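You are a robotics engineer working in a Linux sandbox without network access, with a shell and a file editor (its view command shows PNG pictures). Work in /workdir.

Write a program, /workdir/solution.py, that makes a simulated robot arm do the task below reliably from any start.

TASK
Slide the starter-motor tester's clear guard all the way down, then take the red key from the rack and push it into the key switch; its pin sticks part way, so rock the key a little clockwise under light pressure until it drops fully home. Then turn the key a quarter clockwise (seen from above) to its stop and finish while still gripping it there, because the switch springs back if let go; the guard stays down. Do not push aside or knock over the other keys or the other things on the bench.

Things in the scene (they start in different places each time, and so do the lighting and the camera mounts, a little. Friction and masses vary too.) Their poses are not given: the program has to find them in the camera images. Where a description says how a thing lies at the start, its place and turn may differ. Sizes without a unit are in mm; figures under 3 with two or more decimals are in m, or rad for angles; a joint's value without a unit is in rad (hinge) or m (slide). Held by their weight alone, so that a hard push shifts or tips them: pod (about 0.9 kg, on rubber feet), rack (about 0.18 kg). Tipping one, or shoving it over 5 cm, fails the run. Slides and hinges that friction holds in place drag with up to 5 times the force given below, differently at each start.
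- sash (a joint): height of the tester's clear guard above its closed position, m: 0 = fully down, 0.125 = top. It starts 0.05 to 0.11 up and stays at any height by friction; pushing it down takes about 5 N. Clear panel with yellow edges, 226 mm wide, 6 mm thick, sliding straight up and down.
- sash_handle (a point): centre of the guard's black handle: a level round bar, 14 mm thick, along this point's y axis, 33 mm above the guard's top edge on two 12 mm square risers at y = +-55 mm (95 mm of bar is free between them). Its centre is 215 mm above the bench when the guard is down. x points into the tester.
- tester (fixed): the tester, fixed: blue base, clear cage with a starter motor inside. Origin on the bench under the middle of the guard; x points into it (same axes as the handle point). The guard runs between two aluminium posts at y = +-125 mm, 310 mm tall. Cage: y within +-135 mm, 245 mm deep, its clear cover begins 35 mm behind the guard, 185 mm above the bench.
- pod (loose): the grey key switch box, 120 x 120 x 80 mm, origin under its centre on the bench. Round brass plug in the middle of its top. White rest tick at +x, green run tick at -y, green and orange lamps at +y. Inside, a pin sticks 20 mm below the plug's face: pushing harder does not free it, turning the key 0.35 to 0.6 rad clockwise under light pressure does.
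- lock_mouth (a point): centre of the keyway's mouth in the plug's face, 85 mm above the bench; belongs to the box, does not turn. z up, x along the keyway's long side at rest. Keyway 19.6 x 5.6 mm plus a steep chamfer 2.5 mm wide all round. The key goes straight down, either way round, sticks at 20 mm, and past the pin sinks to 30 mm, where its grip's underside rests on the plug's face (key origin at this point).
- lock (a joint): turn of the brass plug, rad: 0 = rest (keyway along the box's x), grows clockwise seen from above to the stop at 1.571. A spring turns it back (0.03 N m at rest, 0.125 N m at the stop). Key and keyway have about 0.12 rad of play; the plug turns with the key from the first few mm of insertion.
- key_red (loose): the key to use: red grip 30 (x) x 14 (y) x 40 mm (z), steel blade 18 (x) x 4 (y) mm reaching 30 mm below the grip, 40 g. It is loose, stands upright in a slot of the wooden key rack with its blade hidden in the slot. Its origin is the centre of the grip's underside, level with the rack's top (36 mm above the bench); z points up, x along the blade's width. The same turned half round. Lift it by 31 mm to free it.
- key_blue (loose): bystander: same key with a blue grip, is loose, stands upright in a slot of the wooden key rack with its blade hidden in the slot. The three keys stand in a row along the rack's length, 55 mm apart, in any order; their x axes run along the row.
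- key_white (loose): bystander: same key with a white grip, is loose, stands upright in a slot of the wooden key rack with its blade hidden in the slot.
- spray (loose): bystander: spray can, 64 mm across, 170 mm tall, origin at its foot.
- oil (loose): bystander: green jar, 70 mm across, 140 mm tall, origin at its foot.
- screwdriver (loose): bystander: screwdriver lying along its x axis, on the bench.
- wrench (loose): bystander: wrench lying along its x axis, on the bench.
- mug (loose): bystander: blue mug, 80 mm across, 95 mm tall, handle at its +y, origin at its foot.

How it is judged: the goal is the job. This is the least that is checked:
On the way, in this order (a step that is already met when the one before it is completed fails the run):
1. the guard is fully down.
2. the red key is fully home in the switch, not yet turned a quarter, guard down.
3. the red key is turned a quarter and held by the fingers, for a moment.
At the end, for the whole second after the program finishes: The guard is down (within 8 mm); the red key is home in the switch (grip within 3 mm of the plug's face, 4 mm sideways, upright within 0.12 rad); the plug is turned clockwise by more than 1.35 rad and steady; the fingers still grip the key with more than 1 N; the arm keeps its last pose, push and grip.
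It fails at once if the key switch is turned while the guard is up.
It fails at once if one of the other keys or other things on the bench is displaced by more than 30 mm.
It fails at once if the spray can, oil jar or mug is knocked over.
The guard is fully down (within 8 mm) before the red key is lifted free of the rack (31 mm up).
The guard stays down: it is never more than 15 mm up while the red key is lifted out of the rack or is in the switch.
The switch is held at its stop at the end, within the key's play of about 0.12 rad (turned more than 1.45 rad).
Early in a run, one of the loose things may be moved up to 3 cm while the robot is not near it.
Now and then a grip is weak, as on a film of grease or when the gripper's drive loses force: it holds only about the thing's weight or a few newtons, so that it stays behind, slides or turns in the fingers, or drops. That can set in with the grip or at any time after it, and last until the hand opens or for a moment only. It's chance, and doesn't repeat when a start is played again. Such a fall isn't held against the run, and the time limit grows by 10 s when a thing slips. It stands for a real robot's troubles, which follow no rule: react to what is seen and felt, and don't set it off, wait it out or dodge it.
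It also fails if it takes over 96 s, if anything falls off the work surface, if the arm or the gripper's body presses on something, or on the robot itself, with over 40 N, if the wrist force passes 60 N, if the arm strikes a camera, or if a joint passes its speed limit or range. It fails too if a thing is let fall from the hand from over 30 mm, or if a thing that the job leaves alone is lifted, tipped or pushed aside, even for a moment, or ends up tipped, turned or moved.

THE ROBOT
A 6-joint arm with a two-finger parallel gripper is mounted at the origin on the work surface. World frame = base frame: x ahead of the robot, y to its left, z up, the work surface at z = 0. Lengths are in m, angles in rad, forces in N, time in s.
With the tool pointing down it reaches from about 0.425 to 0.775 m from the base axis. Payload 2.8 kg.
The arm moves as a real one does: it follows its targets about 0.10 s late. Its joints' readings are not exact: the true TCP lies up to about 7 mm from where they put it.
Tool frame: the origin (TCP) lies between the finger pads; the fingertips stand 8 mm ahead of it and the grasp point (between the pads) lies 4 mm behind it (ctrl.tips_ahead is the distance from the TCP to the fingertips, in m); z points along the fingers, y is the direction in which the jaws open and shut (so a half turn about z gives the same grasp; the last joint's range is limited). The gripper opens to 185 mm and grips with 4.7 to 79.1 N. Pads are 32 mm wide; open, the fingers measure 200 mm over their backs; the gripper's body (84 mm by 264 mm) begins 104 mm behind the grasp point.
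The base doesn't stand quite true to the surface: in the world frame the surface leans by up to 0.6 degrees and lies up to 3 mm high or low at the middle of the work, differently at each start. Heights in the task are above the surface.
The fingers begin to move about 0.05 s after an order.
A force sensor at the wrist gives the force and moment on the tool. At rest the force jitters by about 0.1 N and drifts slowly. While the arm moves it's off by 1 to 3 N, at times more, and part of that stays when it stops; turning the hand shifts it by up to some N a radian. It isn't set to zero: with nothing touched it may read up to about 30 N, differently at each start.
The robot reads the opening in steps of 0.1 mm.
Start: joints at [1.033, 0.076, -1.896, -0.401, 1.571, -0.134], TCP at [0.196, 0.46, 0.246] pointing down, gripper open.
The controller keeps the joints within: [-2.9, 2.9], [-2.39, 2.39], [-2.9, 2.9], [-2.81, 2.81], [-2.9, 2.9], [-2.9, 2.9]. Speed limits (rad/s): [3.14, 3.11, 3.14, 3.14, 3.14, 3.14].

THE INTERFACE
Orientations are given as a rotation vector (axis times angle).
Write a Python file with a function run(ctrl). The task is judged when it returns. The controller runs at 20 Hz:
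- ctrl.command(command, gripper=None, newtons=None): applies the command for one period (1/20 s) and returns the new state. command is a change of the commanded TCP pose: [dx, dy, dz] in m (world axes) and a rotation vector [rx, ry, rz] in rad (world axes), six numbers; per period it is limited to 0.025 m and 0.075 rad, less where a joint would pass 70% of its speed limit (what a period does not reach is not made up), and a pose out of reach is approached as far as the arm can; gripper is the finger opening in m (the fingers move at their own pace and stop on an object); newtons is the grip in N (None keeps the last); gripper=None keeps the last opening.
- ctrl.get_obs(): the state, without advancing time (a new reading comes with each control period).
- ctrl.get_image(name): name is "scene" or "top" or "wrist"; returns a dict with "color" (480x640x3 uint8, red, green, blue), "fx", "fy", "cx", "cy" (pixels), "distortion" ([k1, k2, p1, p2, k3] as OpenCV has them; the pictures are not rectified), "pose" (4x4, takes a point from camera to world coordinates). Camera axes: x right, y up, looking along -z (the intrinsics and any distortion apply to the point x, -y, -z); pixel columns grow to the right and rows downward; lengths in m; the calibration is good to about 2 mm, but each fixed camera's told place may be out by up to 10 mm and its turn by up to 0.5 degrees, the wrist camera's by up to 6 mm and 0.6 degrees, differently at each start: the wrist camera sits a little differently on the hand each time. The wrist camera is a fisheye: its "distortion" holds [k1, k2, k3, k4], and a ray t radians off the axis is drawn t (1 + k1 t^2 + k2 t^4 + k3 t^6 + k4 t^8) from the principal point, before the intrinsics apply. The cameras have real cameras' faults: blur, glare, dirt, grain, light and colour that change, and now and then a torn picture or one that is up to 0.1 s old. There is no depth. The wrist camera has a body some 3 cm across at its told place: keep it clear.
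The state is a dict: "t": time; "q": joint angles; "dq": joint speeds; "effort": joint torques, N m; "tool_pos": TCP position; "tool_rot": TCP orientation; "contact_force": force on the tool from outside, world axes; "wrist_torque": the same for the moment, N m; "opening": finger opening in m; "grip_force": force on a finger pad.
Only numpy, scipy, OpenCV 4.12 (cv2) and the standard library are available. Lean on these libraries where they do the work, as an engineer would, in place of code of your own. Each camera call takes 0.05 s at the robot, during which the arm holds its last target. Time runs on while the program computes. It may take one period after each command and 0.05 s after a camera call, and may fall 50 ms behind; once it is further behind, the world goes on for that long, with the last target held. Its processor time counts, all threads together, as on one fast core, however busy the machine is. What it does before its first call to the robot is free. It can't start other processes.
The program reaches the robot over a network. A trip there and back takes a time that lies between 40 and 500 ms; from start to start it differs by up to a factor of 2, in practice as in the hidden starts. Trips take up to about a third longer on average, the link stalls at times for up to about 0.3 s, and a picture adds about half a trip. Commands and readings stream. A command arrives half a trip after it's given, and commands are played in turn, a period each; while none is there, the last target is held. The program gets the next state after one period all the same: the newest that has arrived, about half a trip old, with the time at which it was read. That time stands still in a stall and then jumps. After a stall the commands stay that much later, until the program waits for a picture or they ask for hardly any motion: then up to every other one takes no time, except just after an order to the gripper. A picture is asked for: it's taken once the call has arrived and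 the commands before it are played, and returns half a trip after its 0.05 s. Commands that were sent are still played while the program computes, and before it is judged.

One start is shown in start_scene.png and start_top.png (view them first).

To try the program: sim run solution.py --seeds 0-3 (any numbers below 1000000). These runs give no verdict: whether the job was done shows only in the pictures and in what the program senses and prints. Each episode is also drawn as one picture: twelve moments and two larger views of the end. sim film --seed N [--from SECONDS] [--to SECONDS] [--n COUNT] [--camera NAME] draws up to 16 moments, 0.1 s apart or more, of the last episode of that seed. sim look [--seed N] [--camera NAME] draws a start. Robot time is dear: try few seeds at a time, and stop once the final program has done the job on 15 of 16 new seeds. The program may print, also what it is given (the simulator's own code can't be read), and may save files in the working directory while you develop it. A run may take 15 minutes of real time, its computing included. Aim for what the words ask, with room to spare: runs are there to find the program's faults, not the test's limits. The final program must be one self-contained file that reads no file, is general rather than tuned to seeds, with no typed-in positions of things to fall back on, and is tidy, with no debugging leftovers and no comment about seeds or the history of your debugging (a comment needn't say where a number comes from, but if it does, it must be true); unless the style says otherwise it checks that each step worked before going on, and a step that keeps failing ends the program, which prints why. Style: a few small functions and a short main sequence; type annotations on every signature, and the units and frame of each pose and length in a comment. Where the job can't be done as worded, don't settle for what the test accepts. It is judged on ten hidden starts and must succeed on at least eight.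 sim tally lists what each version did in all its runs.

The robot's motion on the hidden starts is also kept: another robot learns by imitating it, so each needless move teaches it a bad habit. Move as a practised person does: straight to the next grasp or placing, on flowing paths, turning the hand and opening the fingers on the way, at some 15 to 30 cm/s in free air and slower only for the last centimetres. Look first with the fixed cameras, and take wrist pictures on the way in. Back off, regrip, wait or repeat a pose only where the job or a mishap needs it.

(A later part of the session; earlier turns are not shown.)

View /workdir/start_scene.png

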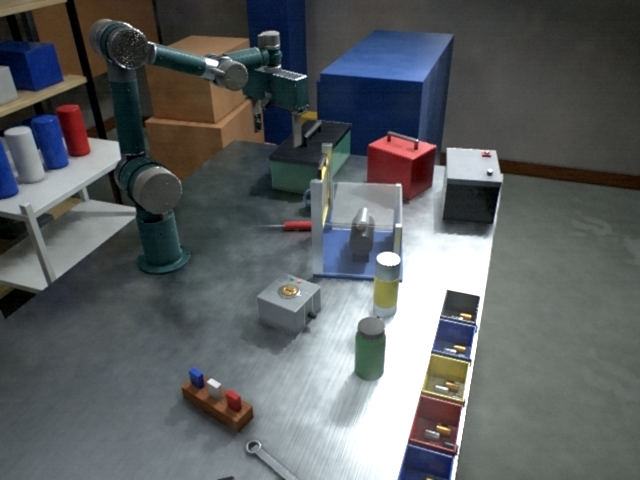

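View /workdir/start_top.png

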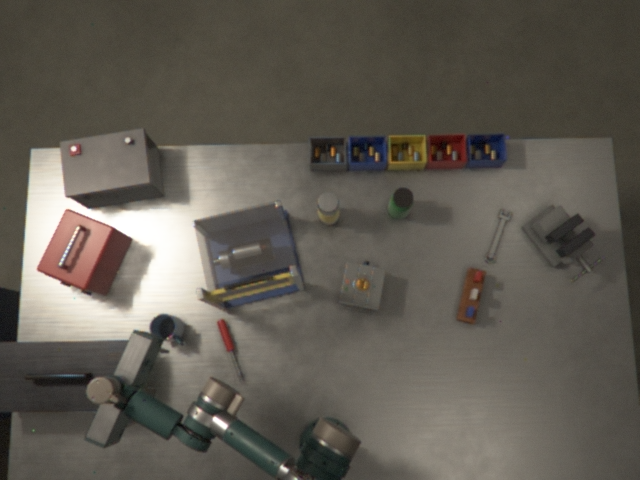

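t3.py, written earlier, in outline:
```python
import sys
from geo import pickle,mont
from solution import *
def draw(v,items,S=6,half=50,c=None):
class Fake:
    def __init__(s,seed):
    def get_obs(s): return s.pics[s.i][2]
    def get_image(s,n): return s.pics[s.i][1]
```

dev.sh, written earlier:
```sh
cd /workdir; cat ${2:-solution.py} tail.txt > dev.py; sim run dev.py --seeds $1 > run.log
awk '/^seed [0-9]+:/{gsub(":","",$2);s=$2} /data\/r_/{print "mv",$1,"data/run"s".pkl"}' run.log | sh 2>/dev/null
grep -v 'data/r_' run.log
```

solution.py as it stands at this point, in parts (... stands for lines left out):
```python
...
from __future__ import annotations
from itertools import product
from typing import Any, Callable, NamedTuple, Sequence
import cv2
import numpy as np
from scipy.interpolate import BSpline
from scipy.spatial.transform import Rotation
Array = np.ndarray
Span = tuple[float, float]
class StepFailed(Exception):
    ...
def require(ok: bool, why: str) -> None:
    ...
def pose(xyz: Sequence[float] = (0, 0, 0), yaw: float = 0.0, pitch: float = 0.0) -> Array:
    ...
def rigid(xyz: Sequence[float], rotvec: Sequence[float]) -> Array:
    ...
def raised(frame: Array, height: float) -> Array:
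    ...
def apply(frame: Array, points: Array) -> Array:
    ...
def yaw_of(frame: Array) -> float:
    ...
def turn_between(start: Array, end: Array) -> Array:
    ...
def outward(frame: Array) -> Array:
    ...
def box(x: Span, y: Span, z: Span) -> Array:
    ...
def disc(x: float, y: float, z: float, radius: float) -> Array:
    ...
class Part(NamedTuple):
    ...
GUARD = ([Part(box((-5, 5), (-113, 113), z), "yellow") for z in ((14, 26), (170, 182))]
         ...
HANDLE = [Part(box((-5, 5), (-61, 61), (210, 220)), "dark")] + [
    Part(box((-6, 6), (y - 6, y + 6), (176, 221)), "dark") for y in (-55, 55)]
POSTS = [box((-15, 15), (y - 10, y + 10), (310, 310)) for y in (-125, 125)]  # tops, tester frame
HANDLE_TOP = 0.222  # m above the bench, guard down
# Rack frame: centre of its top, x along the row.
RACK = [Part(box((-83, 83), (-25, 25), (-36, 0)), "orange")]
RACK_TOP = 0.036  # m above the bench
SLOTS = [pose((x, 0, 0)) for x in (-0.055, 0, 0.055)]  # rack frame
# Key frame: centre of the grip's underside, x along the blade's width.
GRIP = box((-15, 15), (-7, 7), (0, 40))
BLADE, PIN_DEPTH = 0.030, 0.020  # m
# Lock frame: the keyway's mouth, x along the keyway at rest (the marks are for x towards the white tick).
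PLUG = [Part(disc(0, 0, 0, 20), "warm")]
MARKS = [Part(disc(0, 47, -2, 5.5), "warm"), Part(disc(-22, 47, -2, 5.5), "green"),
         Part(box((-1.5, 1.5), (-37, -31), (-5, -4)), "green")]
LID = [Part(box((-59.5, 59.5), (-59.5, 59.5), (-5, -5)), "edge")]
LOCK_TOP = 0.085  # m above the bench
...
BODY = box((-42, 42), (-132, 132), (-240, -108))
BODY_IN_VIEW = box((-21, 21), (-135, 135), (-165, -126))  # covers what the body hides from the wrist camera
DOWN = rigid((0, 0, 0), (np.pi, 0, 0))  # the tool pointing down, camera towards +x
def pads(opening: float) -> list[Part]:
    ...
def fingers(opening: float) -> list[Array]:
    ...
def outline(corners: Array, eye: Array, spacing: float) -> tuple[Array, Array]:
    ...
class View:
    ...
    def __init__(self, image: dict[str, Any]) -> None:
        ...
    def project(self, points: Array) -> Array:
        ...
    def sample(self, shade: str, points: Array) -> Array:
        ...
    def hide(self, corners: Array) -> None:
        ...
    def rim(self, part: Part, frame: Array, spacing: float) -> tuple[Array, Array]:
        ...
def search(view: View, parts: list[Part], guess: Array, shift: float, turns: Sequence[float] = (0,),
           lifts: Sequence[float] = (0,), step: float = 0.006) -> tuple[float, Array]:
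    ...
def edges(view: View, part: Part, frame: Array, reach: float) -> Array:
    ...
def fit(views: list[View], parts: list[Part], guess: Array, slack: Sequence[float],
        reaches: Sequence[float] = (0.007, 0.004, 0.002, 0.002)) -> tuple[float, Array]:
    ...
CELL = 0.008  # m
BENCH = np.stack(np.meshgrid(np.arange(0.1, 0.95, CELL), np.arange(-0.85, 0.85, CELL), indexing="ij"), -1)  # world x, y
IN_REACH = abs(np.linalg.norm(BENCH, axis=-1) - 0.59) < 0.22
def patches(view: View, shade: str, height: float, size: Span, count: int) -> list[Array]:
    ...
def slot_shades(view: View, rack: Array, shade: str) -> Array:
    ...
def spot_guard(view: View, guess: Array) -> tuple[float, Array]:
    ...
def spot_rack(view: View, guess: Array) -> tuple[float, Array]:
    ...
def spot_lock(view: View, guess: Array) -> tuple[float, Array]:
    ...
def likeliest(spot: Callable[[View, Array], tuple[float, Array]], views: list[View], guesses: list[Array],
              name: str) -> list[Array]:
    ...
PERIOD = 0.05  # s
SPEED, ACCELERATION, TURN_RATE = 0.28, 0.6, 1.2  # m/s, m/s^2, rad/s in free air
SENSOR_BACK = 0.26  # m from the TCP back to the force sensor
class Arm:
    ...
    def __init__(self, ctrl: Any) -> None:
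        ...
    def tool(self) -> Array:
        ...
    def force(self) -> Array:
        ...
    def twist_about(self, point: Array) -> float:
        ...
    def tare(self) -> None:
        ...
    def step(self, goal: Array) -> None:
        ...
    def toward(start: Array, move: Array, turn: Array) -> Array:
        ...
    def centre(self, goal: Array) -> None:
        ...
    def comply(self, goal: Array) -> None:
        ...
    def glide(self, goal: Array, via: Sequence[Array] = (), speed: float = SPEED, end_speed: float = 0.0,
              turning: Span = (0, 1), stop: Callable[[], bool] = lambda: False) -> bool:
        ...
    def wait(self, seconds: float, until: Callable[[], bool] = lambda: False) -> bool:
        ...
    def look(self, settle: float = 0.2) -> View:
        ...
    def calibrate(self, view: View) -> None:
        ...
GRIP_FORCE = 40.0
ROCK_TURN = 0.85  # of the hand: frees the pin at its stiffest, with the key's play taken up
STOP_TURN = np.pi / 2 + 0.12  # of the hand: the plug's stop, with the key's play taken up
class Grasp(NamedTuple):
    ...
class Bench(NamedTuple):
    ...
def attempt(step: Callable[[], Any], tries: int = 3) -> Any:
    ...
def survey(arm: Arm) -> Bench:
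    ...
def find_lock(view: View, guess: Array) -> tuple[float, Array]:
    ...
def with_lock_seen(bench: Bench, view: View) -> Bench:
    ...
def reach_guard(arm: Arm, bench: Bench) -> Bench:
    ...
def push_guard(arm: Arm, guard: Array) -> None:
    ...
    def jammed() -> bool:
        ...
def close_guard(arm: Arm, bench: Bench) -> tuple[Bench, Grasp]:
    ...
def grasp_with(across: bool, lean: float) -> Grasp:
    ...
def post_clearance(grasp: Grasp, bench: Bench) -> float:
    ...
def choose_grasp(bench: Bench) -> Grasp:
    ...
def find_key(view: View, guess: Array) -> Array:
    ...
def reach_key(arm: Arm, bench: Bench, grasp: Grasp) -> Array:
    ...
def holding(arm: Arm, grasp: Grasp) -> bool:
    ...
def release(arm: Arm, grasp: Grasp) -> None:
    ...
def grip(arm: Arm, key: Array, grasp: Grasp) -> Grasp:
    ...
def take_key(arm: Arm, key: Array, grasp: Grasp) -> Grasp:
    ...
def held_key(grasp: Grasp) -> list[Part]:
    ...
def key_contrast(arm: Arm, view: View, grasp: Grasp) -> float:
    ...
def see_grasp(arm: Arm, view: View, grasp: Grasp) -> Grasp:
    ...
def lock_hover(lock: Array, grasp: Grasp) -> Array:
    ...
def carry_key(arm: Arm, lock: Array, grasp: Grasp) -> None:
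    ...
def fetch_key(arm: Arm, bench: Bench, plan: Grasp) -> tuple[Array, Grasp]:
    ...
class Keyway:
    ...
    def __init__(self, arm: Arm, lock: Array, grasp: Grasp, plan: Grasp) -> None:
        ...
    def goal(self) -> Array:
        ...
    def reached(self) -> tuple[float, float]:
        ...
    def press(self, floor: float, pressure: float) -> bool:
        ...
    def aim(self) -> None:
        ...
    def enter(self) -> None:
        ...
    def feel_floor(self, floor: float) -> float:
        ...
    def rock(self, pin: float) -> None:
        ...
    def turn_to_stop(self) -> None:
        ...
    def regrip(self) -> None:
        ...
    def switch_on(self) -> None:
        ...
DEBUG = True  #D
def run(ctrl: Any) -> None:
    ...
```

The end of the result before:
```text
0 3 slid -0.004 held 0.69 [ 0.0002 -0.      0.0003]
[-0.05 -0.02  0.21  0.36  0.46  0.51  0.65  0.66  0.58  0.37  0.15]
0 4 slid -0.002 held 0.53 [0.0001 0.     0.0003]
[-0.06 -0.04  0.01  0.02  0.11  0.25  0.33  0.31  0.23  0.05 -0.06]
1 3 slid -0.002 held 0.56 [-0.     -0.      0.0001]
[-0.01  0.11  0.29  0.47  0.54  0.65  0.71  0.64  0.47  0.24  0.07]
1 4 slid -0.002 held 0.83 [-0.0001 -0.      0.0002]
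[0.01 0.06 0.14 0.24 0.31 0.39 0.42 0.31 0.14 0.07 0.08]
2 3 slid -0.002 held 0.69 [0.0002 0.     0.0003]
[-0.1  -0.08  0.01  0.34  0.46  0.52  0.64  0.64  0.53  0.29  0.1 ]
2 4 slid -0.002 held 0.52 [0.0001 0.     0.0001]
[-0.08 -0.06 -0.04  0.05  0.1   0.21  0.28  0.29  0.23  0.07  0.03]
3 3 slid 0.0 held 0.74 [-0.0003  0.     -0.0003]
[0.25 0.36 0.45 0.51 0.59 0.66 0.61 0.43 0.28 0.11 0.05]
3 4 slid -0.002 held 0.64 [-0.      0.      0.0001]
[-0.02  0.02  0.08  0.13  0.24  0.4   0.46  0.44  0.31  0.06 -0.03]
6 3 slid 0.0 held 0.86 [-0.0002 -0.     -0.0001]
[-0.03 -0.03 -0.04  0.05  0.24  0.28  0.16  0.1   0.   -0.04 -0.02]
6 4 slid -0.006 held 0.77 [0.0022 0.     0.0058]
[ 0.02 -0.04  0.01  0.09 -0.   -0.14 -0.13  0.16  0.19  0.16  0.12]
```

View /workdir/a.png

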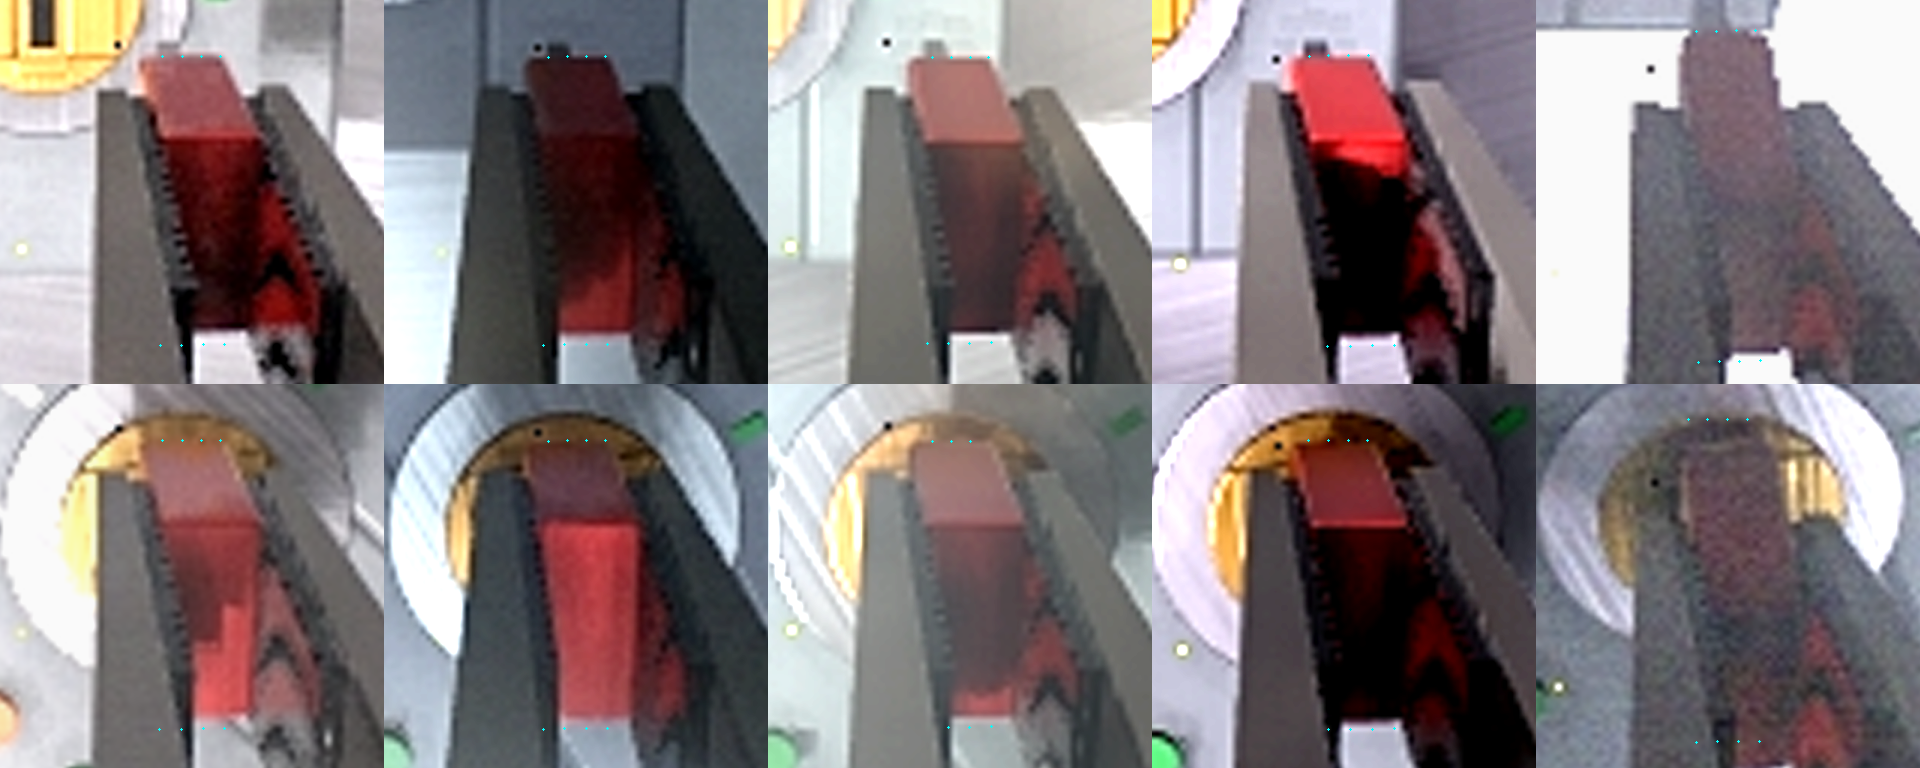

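```bash
cd /workdir; sed -i 's/^GRIP = box((-15, 15), (-7, 7), (0, 40))/GRIP = box((-14.4, 14.4), (-7, 7), (0.5, 39.5))  # as it shows, with its rounded edges/' solution.py; sh dev.sh 4,5,7,9,11,13,15,23 > o.log; grep -v " cmd " o.log
```

```text
seed 4: ran (26.25 s, 0.17 s of it while the program computed)
  peaks (forces smoothed over 0.04 s; joint_speed as a share of its limit): {'wrist_N': 52.35, 'joint_speed': 0.32}
  printed:
    survey 0.9285714285714286 [0.569 0.215 0.08 ] 0.19634954084936185 [ 0.5405 -0.2487  0.036 ] 1 [ 0.5083 -0.0557  0.085 ] -0.2879793265790649
    guard 0.65 [0.5637 0.2275 0.0791] 0.171
    lock 0.77 [ 0.5102 -0.059   0.0842] -0.276 dz -0.0008
    guard stop -0.0024 drag 9.1 t 7.2 [-3.679  -1.6721 13.613 ]
    lock 0.26 [ 0.472  -0.002   0.0845] 3.053 dz -0.0005
    clear [0.023 0.022 0.028 0.028 0.028 0.029 0.028 0.033 0.031 0.043 0.041 0.057]
    key 0.77 [ 0.545  -0.2494  0.0349] -0.085 [-0.0275  0.5132 -0.5317] [ 0.0003 -0.0003  0.    ]
    grip t 12.8 [ 0.001  -0.0007 -0.0009]
    slid -0.002 held 0.79 [ 0.0003 -0.      0.0004]
    lock 1.00 [ 0.5306 -0.0657  0.0879] -0.264 dz 0.0040
    pin 0.0241 t 19.8 [-1.1077  0.6636  3.3982] [-0.0005 -0.0006  0.    ]
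    seat 0.0340 turn 0.54 t 22.0 [3.2598 5.874  5.2093]
    stop 1.711 1.748 t 24.2 [ 5.7064  3.4367 15.8752] 0.080
seed 5: ran (26.21 s, 0.17 s of it while the program computed)
  peaks (forces smoothed over 0.04 s; joint_speed as a share of its limit): {'wrist_N': 38.06, 'joint_speed': 0.32}
  printed:
    survey 1.0 [0.577 0.249 0.08 ] -0.12000000000000023 [ 0.4469 -0.1808  0.036 ] 2 [ 0.5695 -0.0429  0.085 ] -0.37088246604879505
    guard 0.76 [0.5687 0.2543 0.0818] -0.061
    lock 1.00 [ 0.5656 -0.0448  0.0832] -0.377 dz -0.0018
    guard stop -0.0032 drag 9.0 t 7.0 [-5.6631 -0.9998 14.1675]
    lock 0.89 [ 0.5409 -0.031   0.085 ] -0.377 dz 0.0017
    clear [0.014 0.013 0.02  0.003 0.029 0.003 0.043 0.003 0.059 0.003 0.074 0.003]
    key 0.88 [ 0.4497 -0.1818  0.037 ] -0.122 [-0.0871 -0.0039  0.6352] [ 0.0544 -0.0004  0.    ]
    grip t 12.2 [ 0.0004 -0.0003 -0.0009]
    slid -0.01 held 0.75 [0.0001 0.     0.0101]
    lock 1.00 [ 0.5424 -0.0327  0.0847] -0.372 dz -0.0013
    taking the key afresh: the key slides in the fingers
    grip t 21.2 [ 0.0008 -0.0006 -0.0018]
    pin 0.0302 t 21.4 [1.0179 0.4043 5.4298] [0. 0. 0.]
    stop 1.711 1.743 t 24.1 [-2.7352 -5.2761  3.3469] 0.081
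seed 7: ran (25.07 s, 0.15 s of it while the program computed)
  peaks (forces smoothed over 0.04 s; joint_speed as a share of its limit): {'wrist_N': 38.85, 'joint_speed': 0.32}
  printed:
    survey 1.0 [0.617 0.268 0.07 ] -0.3163495408493625 [ 0.5136 -0.378   0.036 ] 0 [ 0.5756 -0.0425  0.085 ] 0.25307274153917725
    guard 0.80 [0.6121 0.2639 0.0816] -0.283
    lock 1.00 [ 0.5656 -0.0435  0.0849] 0.261 dz -0.0001
    guard stop -0.0008 drag 9.6 t 7.0 [-8.83    0.3303 16.3987]
    lock 0.99 [ 0.5546 -0.0479  0.0884] 0.259 dz 0.0036
    clear [0.043 0.043 0.031 0.053 0.031 0.059 0.031 0.069 0.031 0.082 0.031 0.095]
    key 0.98 [ 0.5039 -0.3742  0.0326] -0.509 [ 0.6633 -0.6966  0.0319] [-0.0548 -0.0008  0.    ]
    grip t 13.0 [ 0.0001 -0.0004 -0.0009]
    slid -0.002 held 0.81 [ 0.0001  0.     -0.0001]
    lock 1.00 [ 0.5534 -0.0496  0.0836] 0.261 dz 0.0020
    pin 0.0188 t 18.5 [-0.5267 -0.1093  3.0425] [-0.0002 -0.0012  0.    ]
    seat 0.0287 turn 0.51 t 20.6 [-2.8089  3.1065  5.5741]
    stop 1.726 1.756 t 23.0 [-2.7534  3.2891  7.3801] 0.061
seed 9: ran (26.08 s, 0.29 s of it while the program computed)
  peaks (forces smoothed over 0.04 s; joint_speed as a share of its limit): {'wrist_N': 36.51, 'joint_speed': 0.32}
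  printed:
    survey 1.0 [0.637 0.231 0.1  ] 0.19634954084936185 [ 0.5577 -0.2915  0.036 ] 1 [0.4903 0.0506 0.085 ] 0.3097959422289927
    guard 0.70 [0.6235 0.2333 0.0998] 0.219
    lock 0.07 [0.4551 0.0674 0.085 ] 0.584 dz -0.0000
    guard stop -0.0073 drag 8.9 t 7.8 [-4.6223 -2.5512 12.7257]
    lock 0.11 [ 0.5297 -0.0098  0.0847] -0.528 dz -0.0003
    clear [ 0.017  0.017  0.005  0.022 -0.008  0.023 -0.025  0.028 -0.037  0.04  -0.041  0.055]
    key 0.92 [ 0.5411 -0.2937  0.0319] 0.046 [-0.4858  0.4872  0.0175] [ 0.0005 -0.0001  0.    ]
    grip t 13.4 [ 0.0003 -0.0001 -0.0009]
    slid 0.0 held 0.79 [ 0.0001 -0.      0.0001]
    lock 1.00 [0.4948 0.0529 0.0811] 0.330 dz 0.0002
    pin 0.0205 t 19.6 [-0.3993  0.231   3.8978] [-0.0003 -0.001   0.    ]
    seat 0.0304 turn 0.51 t 21.8 [-3.7154  3.3951  5.2781]
    stop 1.717 1.750 t 24.0 [-0.2071  4.9236  7.8465] 0.096
seed 11: stopped at 19.94 s: the arm or the gripper's body pressed on something with over 40 N (gripper body/arm wrist3 on tester_c5) (19.94 s, 0.24 s of it while the program computed)
  peaks (forces smoothed over 0.04 s; joint_speed as a share of its limit): {'wrist_N': 58.84, 'joint_speed': 0.33}
  printed:
    survey 1.0 [0.51  0.207 0.07 ] -0.19634954084936249 [ 0.4214 -0.2369  0.036 ] 1 [ 0.4186 -0.0496  0.085 ] -0.24870941840919247
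    guard 0.80 [0.5177 0.2124 0.0626] -0.134
    lock 0.55 [ 0.426  -0.0527  0.0837] 0.648 dz -0.0013
    guard stop -0.0082 drag 8.3 t 7.7 [-5.298  -2.1358 14.9304]
    lock 0.14 [0.4686 0.0113 0.0853] -0.044 dz 0.0003
    clear [0.01  0.009 0.011 0.013 0.011 0.019 0.011 0.033 0.011 0.049 0.014 0.065]
    key 0.74 [ 0.4296 -0.2367  0.0314] 0.100 [ 0.0294  0.4036 -0.4791] [ 0.0002 -0.0003  0.    ]
    grip t 13.2 [ 0.0013 -0.001  -0.0009]
    slid 0.0 held 0.94 [ 0.0002 -0.      0.0005]
    lock 1.00 [ 0.4196 -0.026   0.0814] -0.303 dz 0.0010
    pin 0.0218 t 19.4 [-0.4208  1.3985  3.2391] [-0.0006 -0.0001  0.    ]
seed 13: ran (26.05 s, 0.23 s of it while the program computed)
  peaks (forces smoothed over 0.04 s; joint_speed as a share of its limit): {'wrist_N': 32.02, 'joint_speed': 0.37}
  printed:
    survey 1.0 [0.587 0.222 0.1  ] -0.3163495408493625 [ 0.5261 -0.341   0.036 ] 1 [ 0.5195 -0.0799  0.085 ] -0.41451569734865373
    guard 0.85 [0.5792 0.2306 0.1092] -0.315
    lock 1.00 [ 0.4965 -0.1165  0.0853] -0.411 dz 0.0003
    guard stop -0.0040 drag 8.7 t 7.4 [-4.0318 -0.9146 12.7181]
    key 1.00 [ 0.5077 -0.3476  0.0301] 0.136 [-0.6071  0.6449  0.0316] [ 0.0007 -0.0001  0.    ]
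    grip t 12.7 [ 0.0003 -0.0001 -0.0009]
    slid -0.002 held 0.86 [ 0.0003 -0.      0.0002]
    lock 1.00 [ 0.4975 -0.1144  0.0834] -0.404 dz 0.0043
    pin 0.0231 t 19.4 [-1.5647  0.9999  3.0587] [-0.0007 -0.0006  0.    ]
    seat 0.0331 turn 0.54 t 21.8 [-3.8434  7.1856 11.8705]
    stop 1.699 1.724 t 24.0 [ 8.4908 -2.9866  5.2489] 0.073
seed 15: ran (24.34 s, 0.25 s of it while the program computed)
  peaks (forces smoothed over 0.04 s; joint_speed as a share of its limit): {'wrist_N': 32.81, 'joint_speed': 0.45}
  printed:
    survey 0.9629070789282035 [0.545 0.343 0.09 ] -0.5890486225480861 [ 0.5213 -0.3235  0.036 ] 2 [ 0.6445 -0.0941  0.085 ] -0.1483529864195184
    guard 0.82 [0.5281 0.3326 0.0941] -0.533
    lock 0.33 [ 0.6372 -0.0839  0.0848] -0.698 dz -0.0002
    guard stop -0.0044 drag 8.9 t 7.8 [-5.8313 -0.2249 14.0277]
    key 0.27 [ 0.5105 -0.307   0.0365] 0.343 [0.     0.1358 0.2085] [0.0545 0.0002 0.    ]
    trying again: the red key is not in the rack
    key 0.69 [ 0.5226 -0.3307  0.032 ] 0.479 [-0.3855  0.0061  0.3219] [ 0.0551 -0.0002  0.    ]
    grip t 13.7 [ 0.0004  0.     -0.0009]
    slid -0.004 held 0.75 [ 0.0006 -0.      0.001 ]
    lock 1.00 [ 0.6625 -0.0856  0.0784] -0.135 dz -0.0026
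    pin 0.0167 t 18.3 [-0.2028  0.4111  8.1301] [ 0.0001 -0.0008  0.    ]
    seat 0.0264 turn 0.48 t 20.1 [1.5049 2.7958 4.9113]
    stop 1.711 1.741 t 22.3 [ 3.0502 -0.3935 10.4694] 0.078
seed 23: ran (26.72 s, 0.24 s of it while the program computed)
  peaks (forces smoothed over 0.04 s; joint_speed as a share of its limit): {'wrist_N': 26.15, 'joint_speed': 0.32}
  printed:
    survey 0.9473684210526315 [0.505 0.335 0.09 ] -0.19634954084936249 [ 0.6471 -0.3872  0.036 ] 0 [ 0.4768 -0.0466  0.085 ] -0.21816615649929175
    guard 0.74 [0.4971 0.3392 0.1119] -0.213
    lock 0.96 [ 0.4799 -0.0639  0.0857] -0.228 dz 0.0007
    guard stop -0.0038 drag 9.0 t 7.3 [-2.509  -3.6435 13.6766]
    key 0.91 [ 0.6434 -0.3783  0.0379] 0.145 [ 0.575  -0.1253 -0.2987] [-0.0552 -0.0003  0.    ]
    grip t 13.1 [ 0.0007 -0.0004 -0.0009]
    slid 0.0 held 0.88 [ 0.0005 -0.      0.0007]
    lock 0.99 [ 0.4834 -0.0608  0.0867] -0.234 dz -0.0002
    pin 0.0213 t 19.9 [-0.4132  0.1414  3.7371] [-0.0007 -0.0004  0.    ]
    seat 0.0312 turn 0.51 t 22.3 [-3.5597  2.5139  4.6568]
    stop 1.718 1.756 t 24.6 [-12.4948   6.8247  10.7799] 0.079
seed 4 drawn, picture: /workdir/pics/film_42_4.png
seed 5 drawn, picture: /workdir/pics/film_42_5.png
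seed 7 drawn, picture: /workdir/pics/film_42_7.png
seed 9 drawn, picture: /workdir/pics/film_42_9.png
seed 11 drawn, picture: /workdir/pics/film_42_11.png
seed 13 drawn, picture: /workdir/pics/film_42_13.png
seed 15 drawn, picture: /workdir/pics/film_42_15.png
seed 23 drawn, picture: /workdir/pics/film_42_23.png
8 run
```

```bash
cd /workdir; awk '/^seed 5:/{p=1} /^seed 7:/{p=0} p' o.log | awk 'NR%3==0' | cut -c1-105 | sed -n 8,45p; cat > t7.py <<'E'
from t3 import *
for s in (4,5):
    f=Fake(s);z=f.log[0][2]['tool_pos'][2];f0=None;F=[]
    for c,g,o in f.log:
        z+=c[2]
        if 4<o['t'] and f0 is None:f0=o['contact_force']
        if f0 is not None and 6.4<o['t']<8.3: print('%.2f %.4f %.4f'%(o['t'],z,o['tool_pos'][2]),(o['contact_force']-f0).round(1))
    print()
ims=[]
for s,k in ((15,1),(15,2),(15,3),(4,2),(9,1),(5,4)):
    v=list(views(s))[k][0];ims.append(v.image['color'][...,::-1])
cv2.imwrite('a.png',mont(ims,3))
E
python3 t7.py
```

View /workdir/a.png

```text
      15.11 cmd -3.0 0.00 [1.4 1.4 9.8] -0.001 [-0.5  0.4 -0.4] 0.003 0.0140 16
      15.25 cmd -0.3 0.00 [0.4 1.2 6.2] -0.001 [-0.6  0.5  0.1] 0.016 0.0140 16
      15.41 cmd 1.5 0.00 [-0.2  1.1  3. ] -0.001 [-0.1  0.3 -0.4] -0.008 0.0140 16
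      15.53 cmd 4.2 0.00 [-0.5  1.   1.7] -0.001 [-0.3  0.4 -0.1] 0.013 0.0140 16
      15.68 cmd 6.9 0.00 [-0.2  0.5 -0.4] -0.000 [-0.2  0.  -0.1] -0.003 0.0140 16
      15.86 cmd 9.6 0.00 [-0.3 -0.2 -3.9] 0.001 [-0.   0.5 -0.2] -0.000 0.0140 16
      16.01 cmd 12.3 0.00 [-0.1 -0.5 -6.5] 0.001 [-0.3  0.1 -0.1] -0.008 0.0140 16
      16.14 cmd 15.0 0.00 [-0.1 -0.6 -8.9] 0.001 [-0.5  0.2  0.1] 0.012 0.0140 16
      16.25 cmd 16.8 0.00 [ -0.1  -0.6 -10.9] 0.000 [-0.2  0.  -0.3] -0.002 0.0140 16
      16.41 cmd 18.6 0.00 [ -0.1  -0.5 -13.7] 0.000 [-0.1  0.7 -0. ] -0.007 0.0140 16
      16.56 cmd 19.4 0.00 [ -0.1  -0.5 -16.4] 0.000 [ 0.5  1.  -0.3] -0.002 0.0140 16
      16.71 cmd 19.9 0.00 [ -0.2  -0.5 -18.1] 0.000 [0.3 1.4 0.1] -0.005 0.0140 16
      16.85 cmd 20.3 0.00 [ -0.1  -0.5 -18.7] 0.000 [-0.3  1.   0.4] 0.037 0.0140 16
      17.01 cmd 20.8 0.00 [ -0.1  -0.5 -19.1] 0.000 [-0.2  1.1  0.6] 0.018 0.0140 16
      17.14 cmd 21.2 0.00 [ -0.1  -0.5 -19.5] 0.000 [-0.2  0.8  0.4] 0.018 0.0140 16
      17.31 cmd 21.7 0.00 [ -0.1  -0.5 -20. ] 0.000 [-0.   1.2  0.2] 0.026 0.0140 16
      17.45 cmd 22.1 0.00 [ -0.1  -0.5 -20.5] 0.000 [-0.1  1.2 -0. ] 0.014 0.0140 16
      17.62 cmd 22.6 0.00 [ -0.1  -0.5 -21. ] 0.000 [-0.2  1.3 -0.2] 0.011 0.0140 16
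      17.75 cmd 23.0 0.00 [ -0.1  -0.5 -21.4] 0.000 [ 0.2  1.3 -0.4] 0.001 0.0140 16
      17.91 cmd 23.5 0.00 [ -0.1  -0.5 -21.9] 0.000 [ 0.2  1.1 -0.3] -0.003 0.0140 16
      18.06 cmd 23.9 0.00 [ -0.1  -0.5 -22.3] 0.000 [ 0.2  1.2 -0.2] 0.013 0.0140 16
      18.22 cmd 24.4 0.00 [ -0.1  -0.5 -22.8] 0.000 [-0.2  1.  -0.1] 0.031 0.0140 16
      18.36 cmd 24.8 0.00 [ -0.1  -0.5 -23.2] 0.000 [-0.   1.5 -0. ] 0.009 0.0140 16
      18.50 cmd 25.3 0.00 [ -0.1  -0.5 -23.6] 0.000 [0.2 1.3 0. ] 0.010 0.0140 16
      18.65 cmd 25.7 0.00 [ -0.1  -0.5 -24.1] 0.000 [-0.   1.3  0.1] 0.016 0.0140 16
      18.81 cmd 26.2 0.00 [ -0.1  -0.5 -24.6] 0.000 [0.2 1.3 0.1] -0.002 0.0140 16
      18.96 cmd 26.6 0.00 [ -0.1  -0.5 -25. ] 0.000 [0.2 1.5 0.2] 0.017 0.0140 16
      19.07 cmd 27.1 0.00 [ -0.1  -0.5 -25.3] 0.000 [-0.   1.4  0.3] 0.022 0.0140 16
      19.24 cmd 27.5 0.00 [ -0.1  -0.5 -25.9] 0.000 [0.  1.6 0.2] 0.017 0.0140 16
      19.38 cmd 28.0 0.00 [ -0.1  -0.5 -26.3] 0.000 [0.3 1.6 0.1] 0.010 0.0140 16
      19.55 cmd 28.4 0.00 [  0.1  -0.5 -26.6] 0.000 [0.5 0.9 1.6] -0.012 0.0140 16
      19.70 cmd 28.9 0.00 [  0.2  -0.5 -27. ] 0.000 [0.7 1.  1.9] -0.000 0.0140 16
      19.86 cmd 29.3 0.00 [  0.   -0.5 -27.6] 0.000 [0.6 1.2 1.9] -0.008 0.0140 16
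      19.99 cmd 29.8 0.00 [ -0.1  -0.5 -28.1] 0.000 [0.6 1.1 1.9] 0.005 0.0140 16
    grip t 21.2 [ 0.0008 -0.0006 -0.0018]
    pin 0.0302 t 21.4 [1.0179 0.4043 5.4298] [0. 0. 0.]
      21.58 cmd 30.2 0.06 [  0.1   0.6 -30.2] 0.000 [0.9 0.5 6.6] -0.023 0.0138 40
      21.72 cmd 30.2 0.20 [  0.1   0.6 -30.2] 0.014 [0.7 0.3 6.2] -0.015 0.0138 40
6.41 0.2259 0.2350 [0.7 0.2 7.7]
6.46 0.2254 0.2346 [0.5 0.5 7.5]
6.49 0.2250 0.2343 [0.7 0.6 7.6]
6.56 0.2245 0.2337 [0.6 0.7 7.8]
6.60 0.2241 0.2333 [0.6 0.7 7.9]
6.65 0.2236 0.2328 [0.6 0.3 7.8]
6.71 0.2232 0.2323 [0.8 0.3 7.6]
6.75 0.2227 0.2319 [0.7 0.5 7.7]
6.81 0.2223 0.2314 [0.5 0.7 7.5]
6.86 0.2218 0.2309 [0.5 0.6 7.6]
6.91 0.2214 0.2305 [0.8 0.6 7.6]
6.97 0.2209 0.2299 [0.7 0.3 7.5]
7.00 0.2205 0.2296 [0.5 0.2 7.5]
7.05 0.2200 0.2292 [0.3 0.5 7.7]
7.10 0.2196 0.2287 [0.2 0.3 7.7]
7.14 0.2191 0.2283 [0.5 0.4 7.6]
7.19 0.2187 0.2279 [0.5 0.4 7.5]
7.24 0.2182 0.2276 [-3.4 -0.7 12.9]
7.27 0.2232 0.2275 [-5.8 -1.4 15.2]
7.32 0.2232 0.2275 [-8.6 -2.4 18.2]
7.42 0.2232 0.2274 [-15.5  -4.   25.3]
7.90 0.2247 0.2274 [-7.4 -2.5 22.1]
7.94 0.2277 0.2274 [-7.3 -2.5 22.1]
7.99 0.2322 0.2274 [-7.2 -2.4 22.1]
8.03 0.2382 0.2274 [-7.2 -2.4 22.1]
8.08 0.2457 0.2274 [-6.7 -2.3 22. ]
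8.13 0.2546 0.2275 [-1.7 -1.  17.3]
8.18 0.2650 0.2276 [6.1 0.5 8.3]
8.21 0.2767 0.2277 [4.7 1.8 2.9]
8.25 0.2895 0.2280 [ 0.4  1.  -1.5]

6.42 0.2249 0.2320 [-2.4  1.9  7.5]
6.47 0.2245 0.2316 [-2.3  1.8  7.6]
6.51 0.2240 0.2313 [-2.   1.8  7.6]
6.56 0.2236 0.2308 [-2.4  1.6  7.7]
6.62 0.2231 0.2302 [-2.2  1.8  7.6]
6.67 0.2227 0.2298 [-2.   1.5  7.8]
6.72 0.2222 0.2294 [-1.9  0.4  7.8]
6.78 0.2218 0.2289 [-1.9  0.2  7.8]
6.83 0.2213 0.2284 [-1.9  0.3  7.5]
6.87 0.2209 0.2281 [-2.1  0.6  7.4]
6.91 0.2204 0.2277 [-2.   0.6  7.5]
6.97 0.2200 0.2271 [-2.2  0.9  7.5]
7.03 0.2195 0.2268 [-6.7 -0.9 13.2]
7.08 0.2245 0.2268 [-10.2  -2.   16.5]
7.12 0.2245 0.2267 [-13.3  -3.3  19.9]
7.17 0.2245 0.2267 [-16.7  -4.5  23.6]
7.52 0.2260 0.2268 [-3.5 -1.2 15. ]
7.56 0.2290 0.2268 [-3.2 -1.2 15. ]
7.62 0.2335 0.2268 [-3.3 -1.2 14.9]
7.67 0.2395 0.2268 [-2.5 -0.8 14.7]
7.72 0.2470 0.2269 [3.5 5.  7.5]
7.77 0.2560 0.2270 [3.2 3.  4.3]
7.82 0.2664 0.2273 [-0.9  0.5 -1.8]
7.87 0.2781 0.2292 [-1.2  0.  -2.9]
7.90 0.2910 0.2322 [-0.7  0.4 -2.4]
7.97 0.3038 0.2431 [-0.4  0.8 -1.9]
8.01 0.3159 0.2493 [-0.3  0.9 -1.5]
8.07 0.3267 0.2615 [-0.4  1.3 -1.3]
8.10 0.3359 0.2692 [-1.   1.3 -1.8]
8.10 0.3433 0.2692 [-1.   1.3 -1.8]
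8.10 0.3487 0.2692 [-1.   1.3 -1.8]
8.25 0.3524 0.3078 [-0.5  2.3 -0.1]
```

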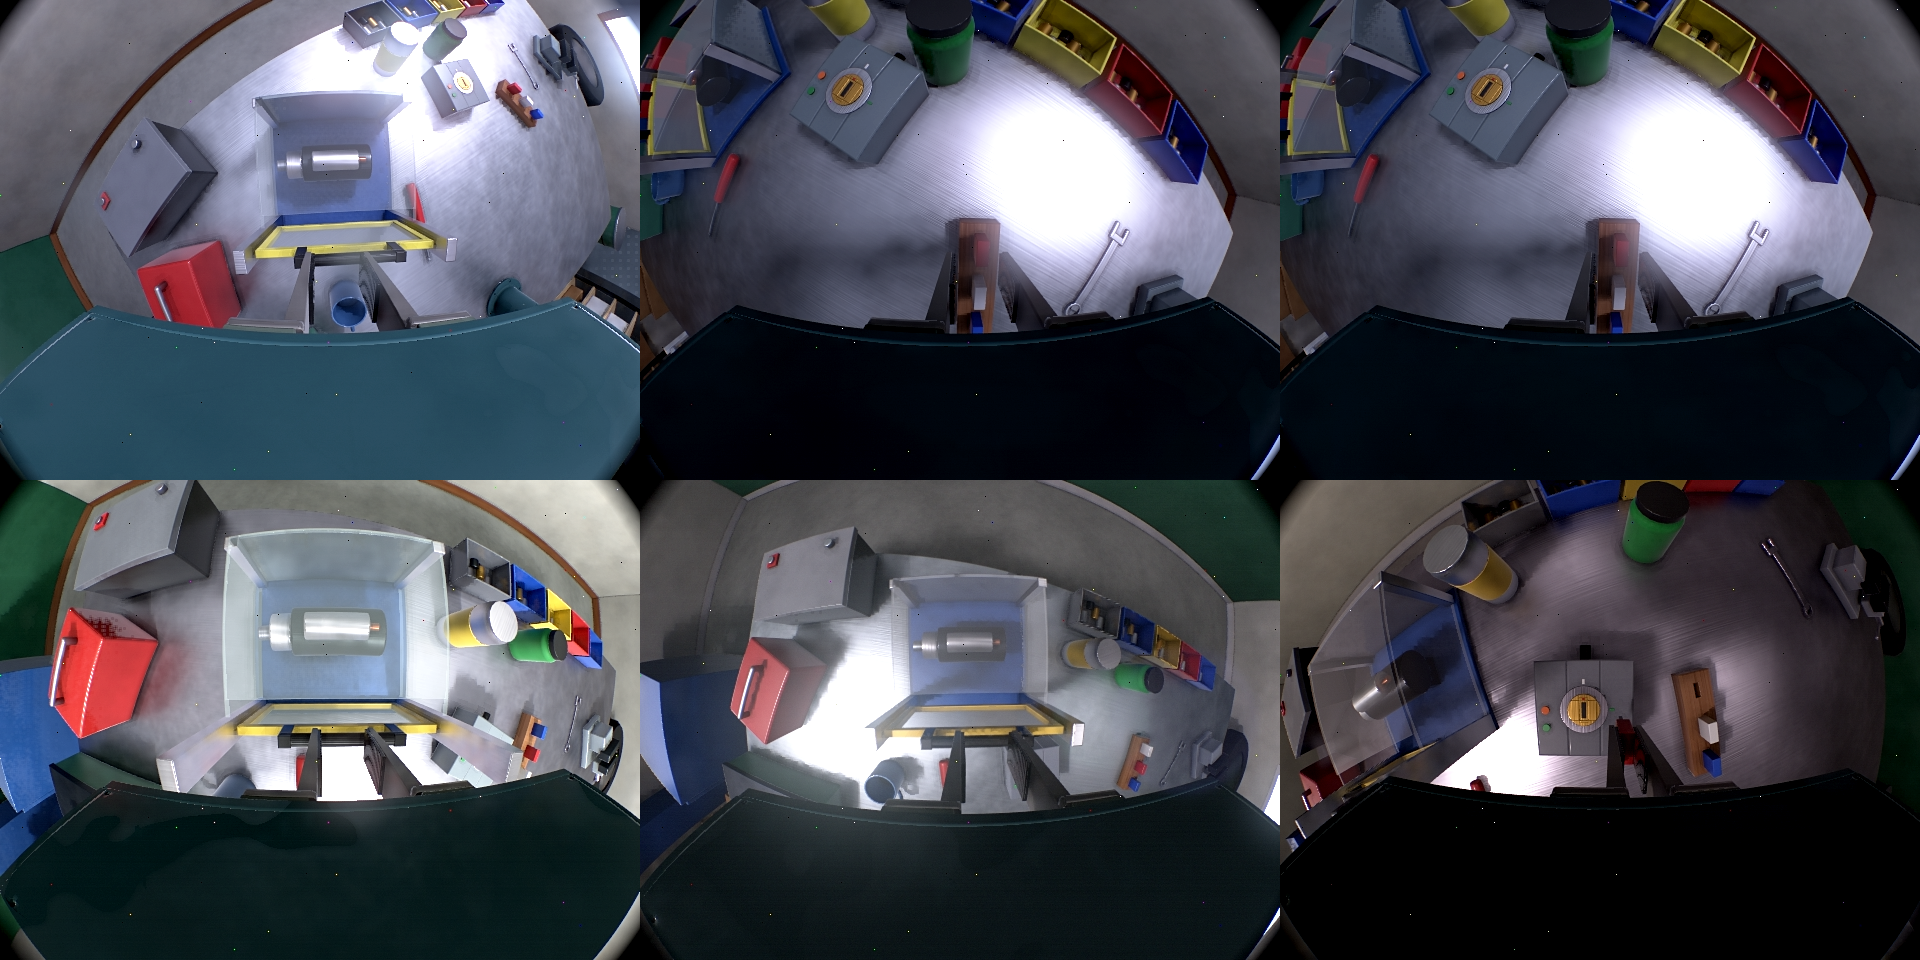

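```bash
cd /workdir; awk '/^seed 5:/{p=1} /^seed 7:/{p=0} p' o.log | tail -62 | awk 'NR%4==0' | cut -c1-105; cat > t8.py <<'E'
from t3 import *
f=Fake(5);z=f.log[0][2]['tool_pos'][2]
for c,g,o in f.log:
    if 11.8<o['t']<14.2: print('%.2f %.4f'%(o['t'],o['tool_pos'][2]),o['contact_force'].round(1),'%.4f %.1f'%(o['opening'],o['grip_force']))
V=list(views(5));g=grasp_with(False,0)
ims=[draw(v,[(held_key(g),T)],S=8,half=36) for v,T,o in V[4:7]]
ims=[(255*(i/255.)**.55).astype(np.uint8) for i in ims]
cv2.imwrite('a.png',mont(ims,3))
E
python3 t8.py
```

View /workdir/a.png

```text
      21.45 cmd 30.2 0.00 [  0.1   0.6 -30.2] 0.000 [1.  0.4 5.4] -0.029 0.0138 40
      21.58 cmd 30.2 0.06 [  0.1   0.6 -30.2] 0.000 [0.9 0.5 6.6] -0.023 0.0138 40
      21.75 cmd 30.2 0.25 [  0.1   0.6 -30.2] 0.026 [0.8 0.1 6.4] -0.030 0.0138 40
      21.99 cmd 30.2 0.45 [ -0.1   0.7 -30.4] 0.216 [ 1.2 -1.5  6.5] -0.112 0.0138 40
      22.18 cmd 30.2 0.65 [ -0.5   0.7 -30.7] 0.394 [ 2.3 -1.2  2. ] -0.254 0.0138 40
      22.39 cmd 30.8 0.85 [ -0.5   0.8 -30.8] 0.602 [ 1.9 -2.4  2.1] -0.380 0.0138 40
      22.59 cmd 31.4 1.05 [ -0.4   0.8 -30.8] 0.802 [ 0.7 -3.   2.3] -0.469 0.0138 40
      22.79 cmd 32.0 1.25 [ -0.3   0.9 -30.9] 1.002 [-0.1 -3.2  2.6] -0.568 0.0138 40
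      22.99 cmd 32.3 1.45 [ -0.3   0.9 -31.2] 1.202 [-0.1 -3.3  3. ] -0.630 0.0138 40
      23.19 cmd 32.3 1.59 [ -0.2   0.9 -31.6] 1.400 [-0.2 -3.4  3.6] -0.666 0.0138 40
      23.38 cmd 32.3 1.65 [ -0.1   0.9 -31.6] 1.544 [-1.4 -4.9  3.9] -0.685 0.0138 40
      23.59 cmd 32.4 1.68 [ -0.    0.9 -31.6] 1.634 [-2.3 -4.9  3.1] -0.689 0.0138 40
      23.77 cmd 32.6 1.70 [ -0.    0.9 -31.6] 1.666 [-2.1 -4.9  3.2] -0.686 0.0138 40
      23.98 cmd 32.7 1.72 [ -0.    0.9 -31.6] 1.692 [-2.4 -4.9  3. ] -0.672 0.0138 40
      24.14 cmd 32.9 1.74 [ -0.    0.9 -31.6] 1.711 [-2.7 -5.3  3.3] -0.607 0.0138 40
11.81 0.0628 [  6.8 -17.2  -3.3] 0.0390 0.0
11.87 0.0612 [  7.1 -17.4  -3. ] 0.0390 0.0
11.93 0.0601 [  7.4 -17.1  -3.3] 0.0390 0.0
11.97 0.0595 [  7.2 -17.   -2.8] 0.0390 0.0
12.01 0.0591 [  7.4 -16.9  -3. ] 0.0390 0.0
12.07 0.0589 [  7.3 -17.   -3.1] 0.0369 0.0
12.12 0.0589 [  7.4 -17.1  -2.9] 0.0301 0.0
12.18 0.0589 [  7.4 -17.2  -3. ] 0.0216 0.0
12.22 0.0589 [  7.7 -16.4  -2.3] 0.0138 40.5
12.28 0.0589 [  7.4 -17.2  -2.6] 0.0138 40.0
12.32 0.0589 [  7.4 -17.2  -2.6] 0.0138 40.0
12.37 0.0589 [  7.4 -17.3  -2.6] 0.0138 40.0
12.42 0.0589 [  7.2 -17.4  -2.5] 0.0138 30.3
12.47 0.0589 [  7.4 -17.1  -2.7] 0.0140 17.1
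12.51 0.0590 [  7.7 -17.6  -3.5] 0.0140 16.1
12.57 0.0597 [  7.7 -17.4  -4.6] 0.0140 15.9
12.62 0.0625 [  7.2 -17.5  -5.3] 0.0140 15.8
12.68 0.0678 [  7.2 -17.6  -4.9] 0.0140 15.8
12.72 0.0752 [  7.5 -17.   -4.4] 0.0140 15.8
12.78 0.0857 [  7.3 -17.5  -3.7] 0.0140 15.8
12.82 0.0925 [  7.2 -16.9  -4.3] 0.0140 15.8
12.88 0.1055 [  7.2 -16.9  -4.2] 0.0140 15.8
12.92 0.1150 [  7.2 -17.2  -3.8] 0.0140 15.8
12.96 0.1245 [  7.4 -18.   -3.7] 0.0140 15.8
12.99 0.1320 [  6.6 -17.2  -3.7] 0.0140 15.8
13.07 0.1476 [  7.2 -20.1  -1.8] 0.0140 15.8
13.10 0.1529 [  7.  -18.7  -2.1] 0.0140 15.8
13.18 0.1608 [  6.7 -17.9  -3.8] 0.0140 15.8
13.22 0.1635 [  7.3 -17.4  -3.1] 0.0140 15.8
13.27 0.1650 [  7.1 -17.5  -3.4] 0.0140 15.8
13.32 0.1656 [  7.6 -17.2  -3.6] 0.0140 15.8
13.38 0.1654 [  7.1 -17.1  -3.1] 0.0140 15.8
13.42 0.1649 [  7.6 -17.7  -3.2] 0.0140 15.8
13.47 0.1640 [  7.6 -17.2  -2.7] 0.0140 15.8
13.52 0.1633 [  7.5 -17.5  -3.3] 0.0140 15.8
13.56 0.1626 [  7.2 -17.3  -2.8] 0.0140 15.8
13.62 0.1620 [  7.7 -16.9  -3.8] 0.0140 15.8
13.67 0.1617 [  7.4 -17.8  -3.9] 0.0140 15.8
13.72 0.1616 [  7.5 -17.9  -4. ] 0.0140 15.8
13.78 0.1615 [  8.  -17.1  -3.5] 0.0140 15.8
14.09 0.1626 [  7.5 -18.3  -3.2] 0.0140 15.8
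14.15 0.1626 [  7.5 -18.2  -3.2] 0.0140 15.8
```

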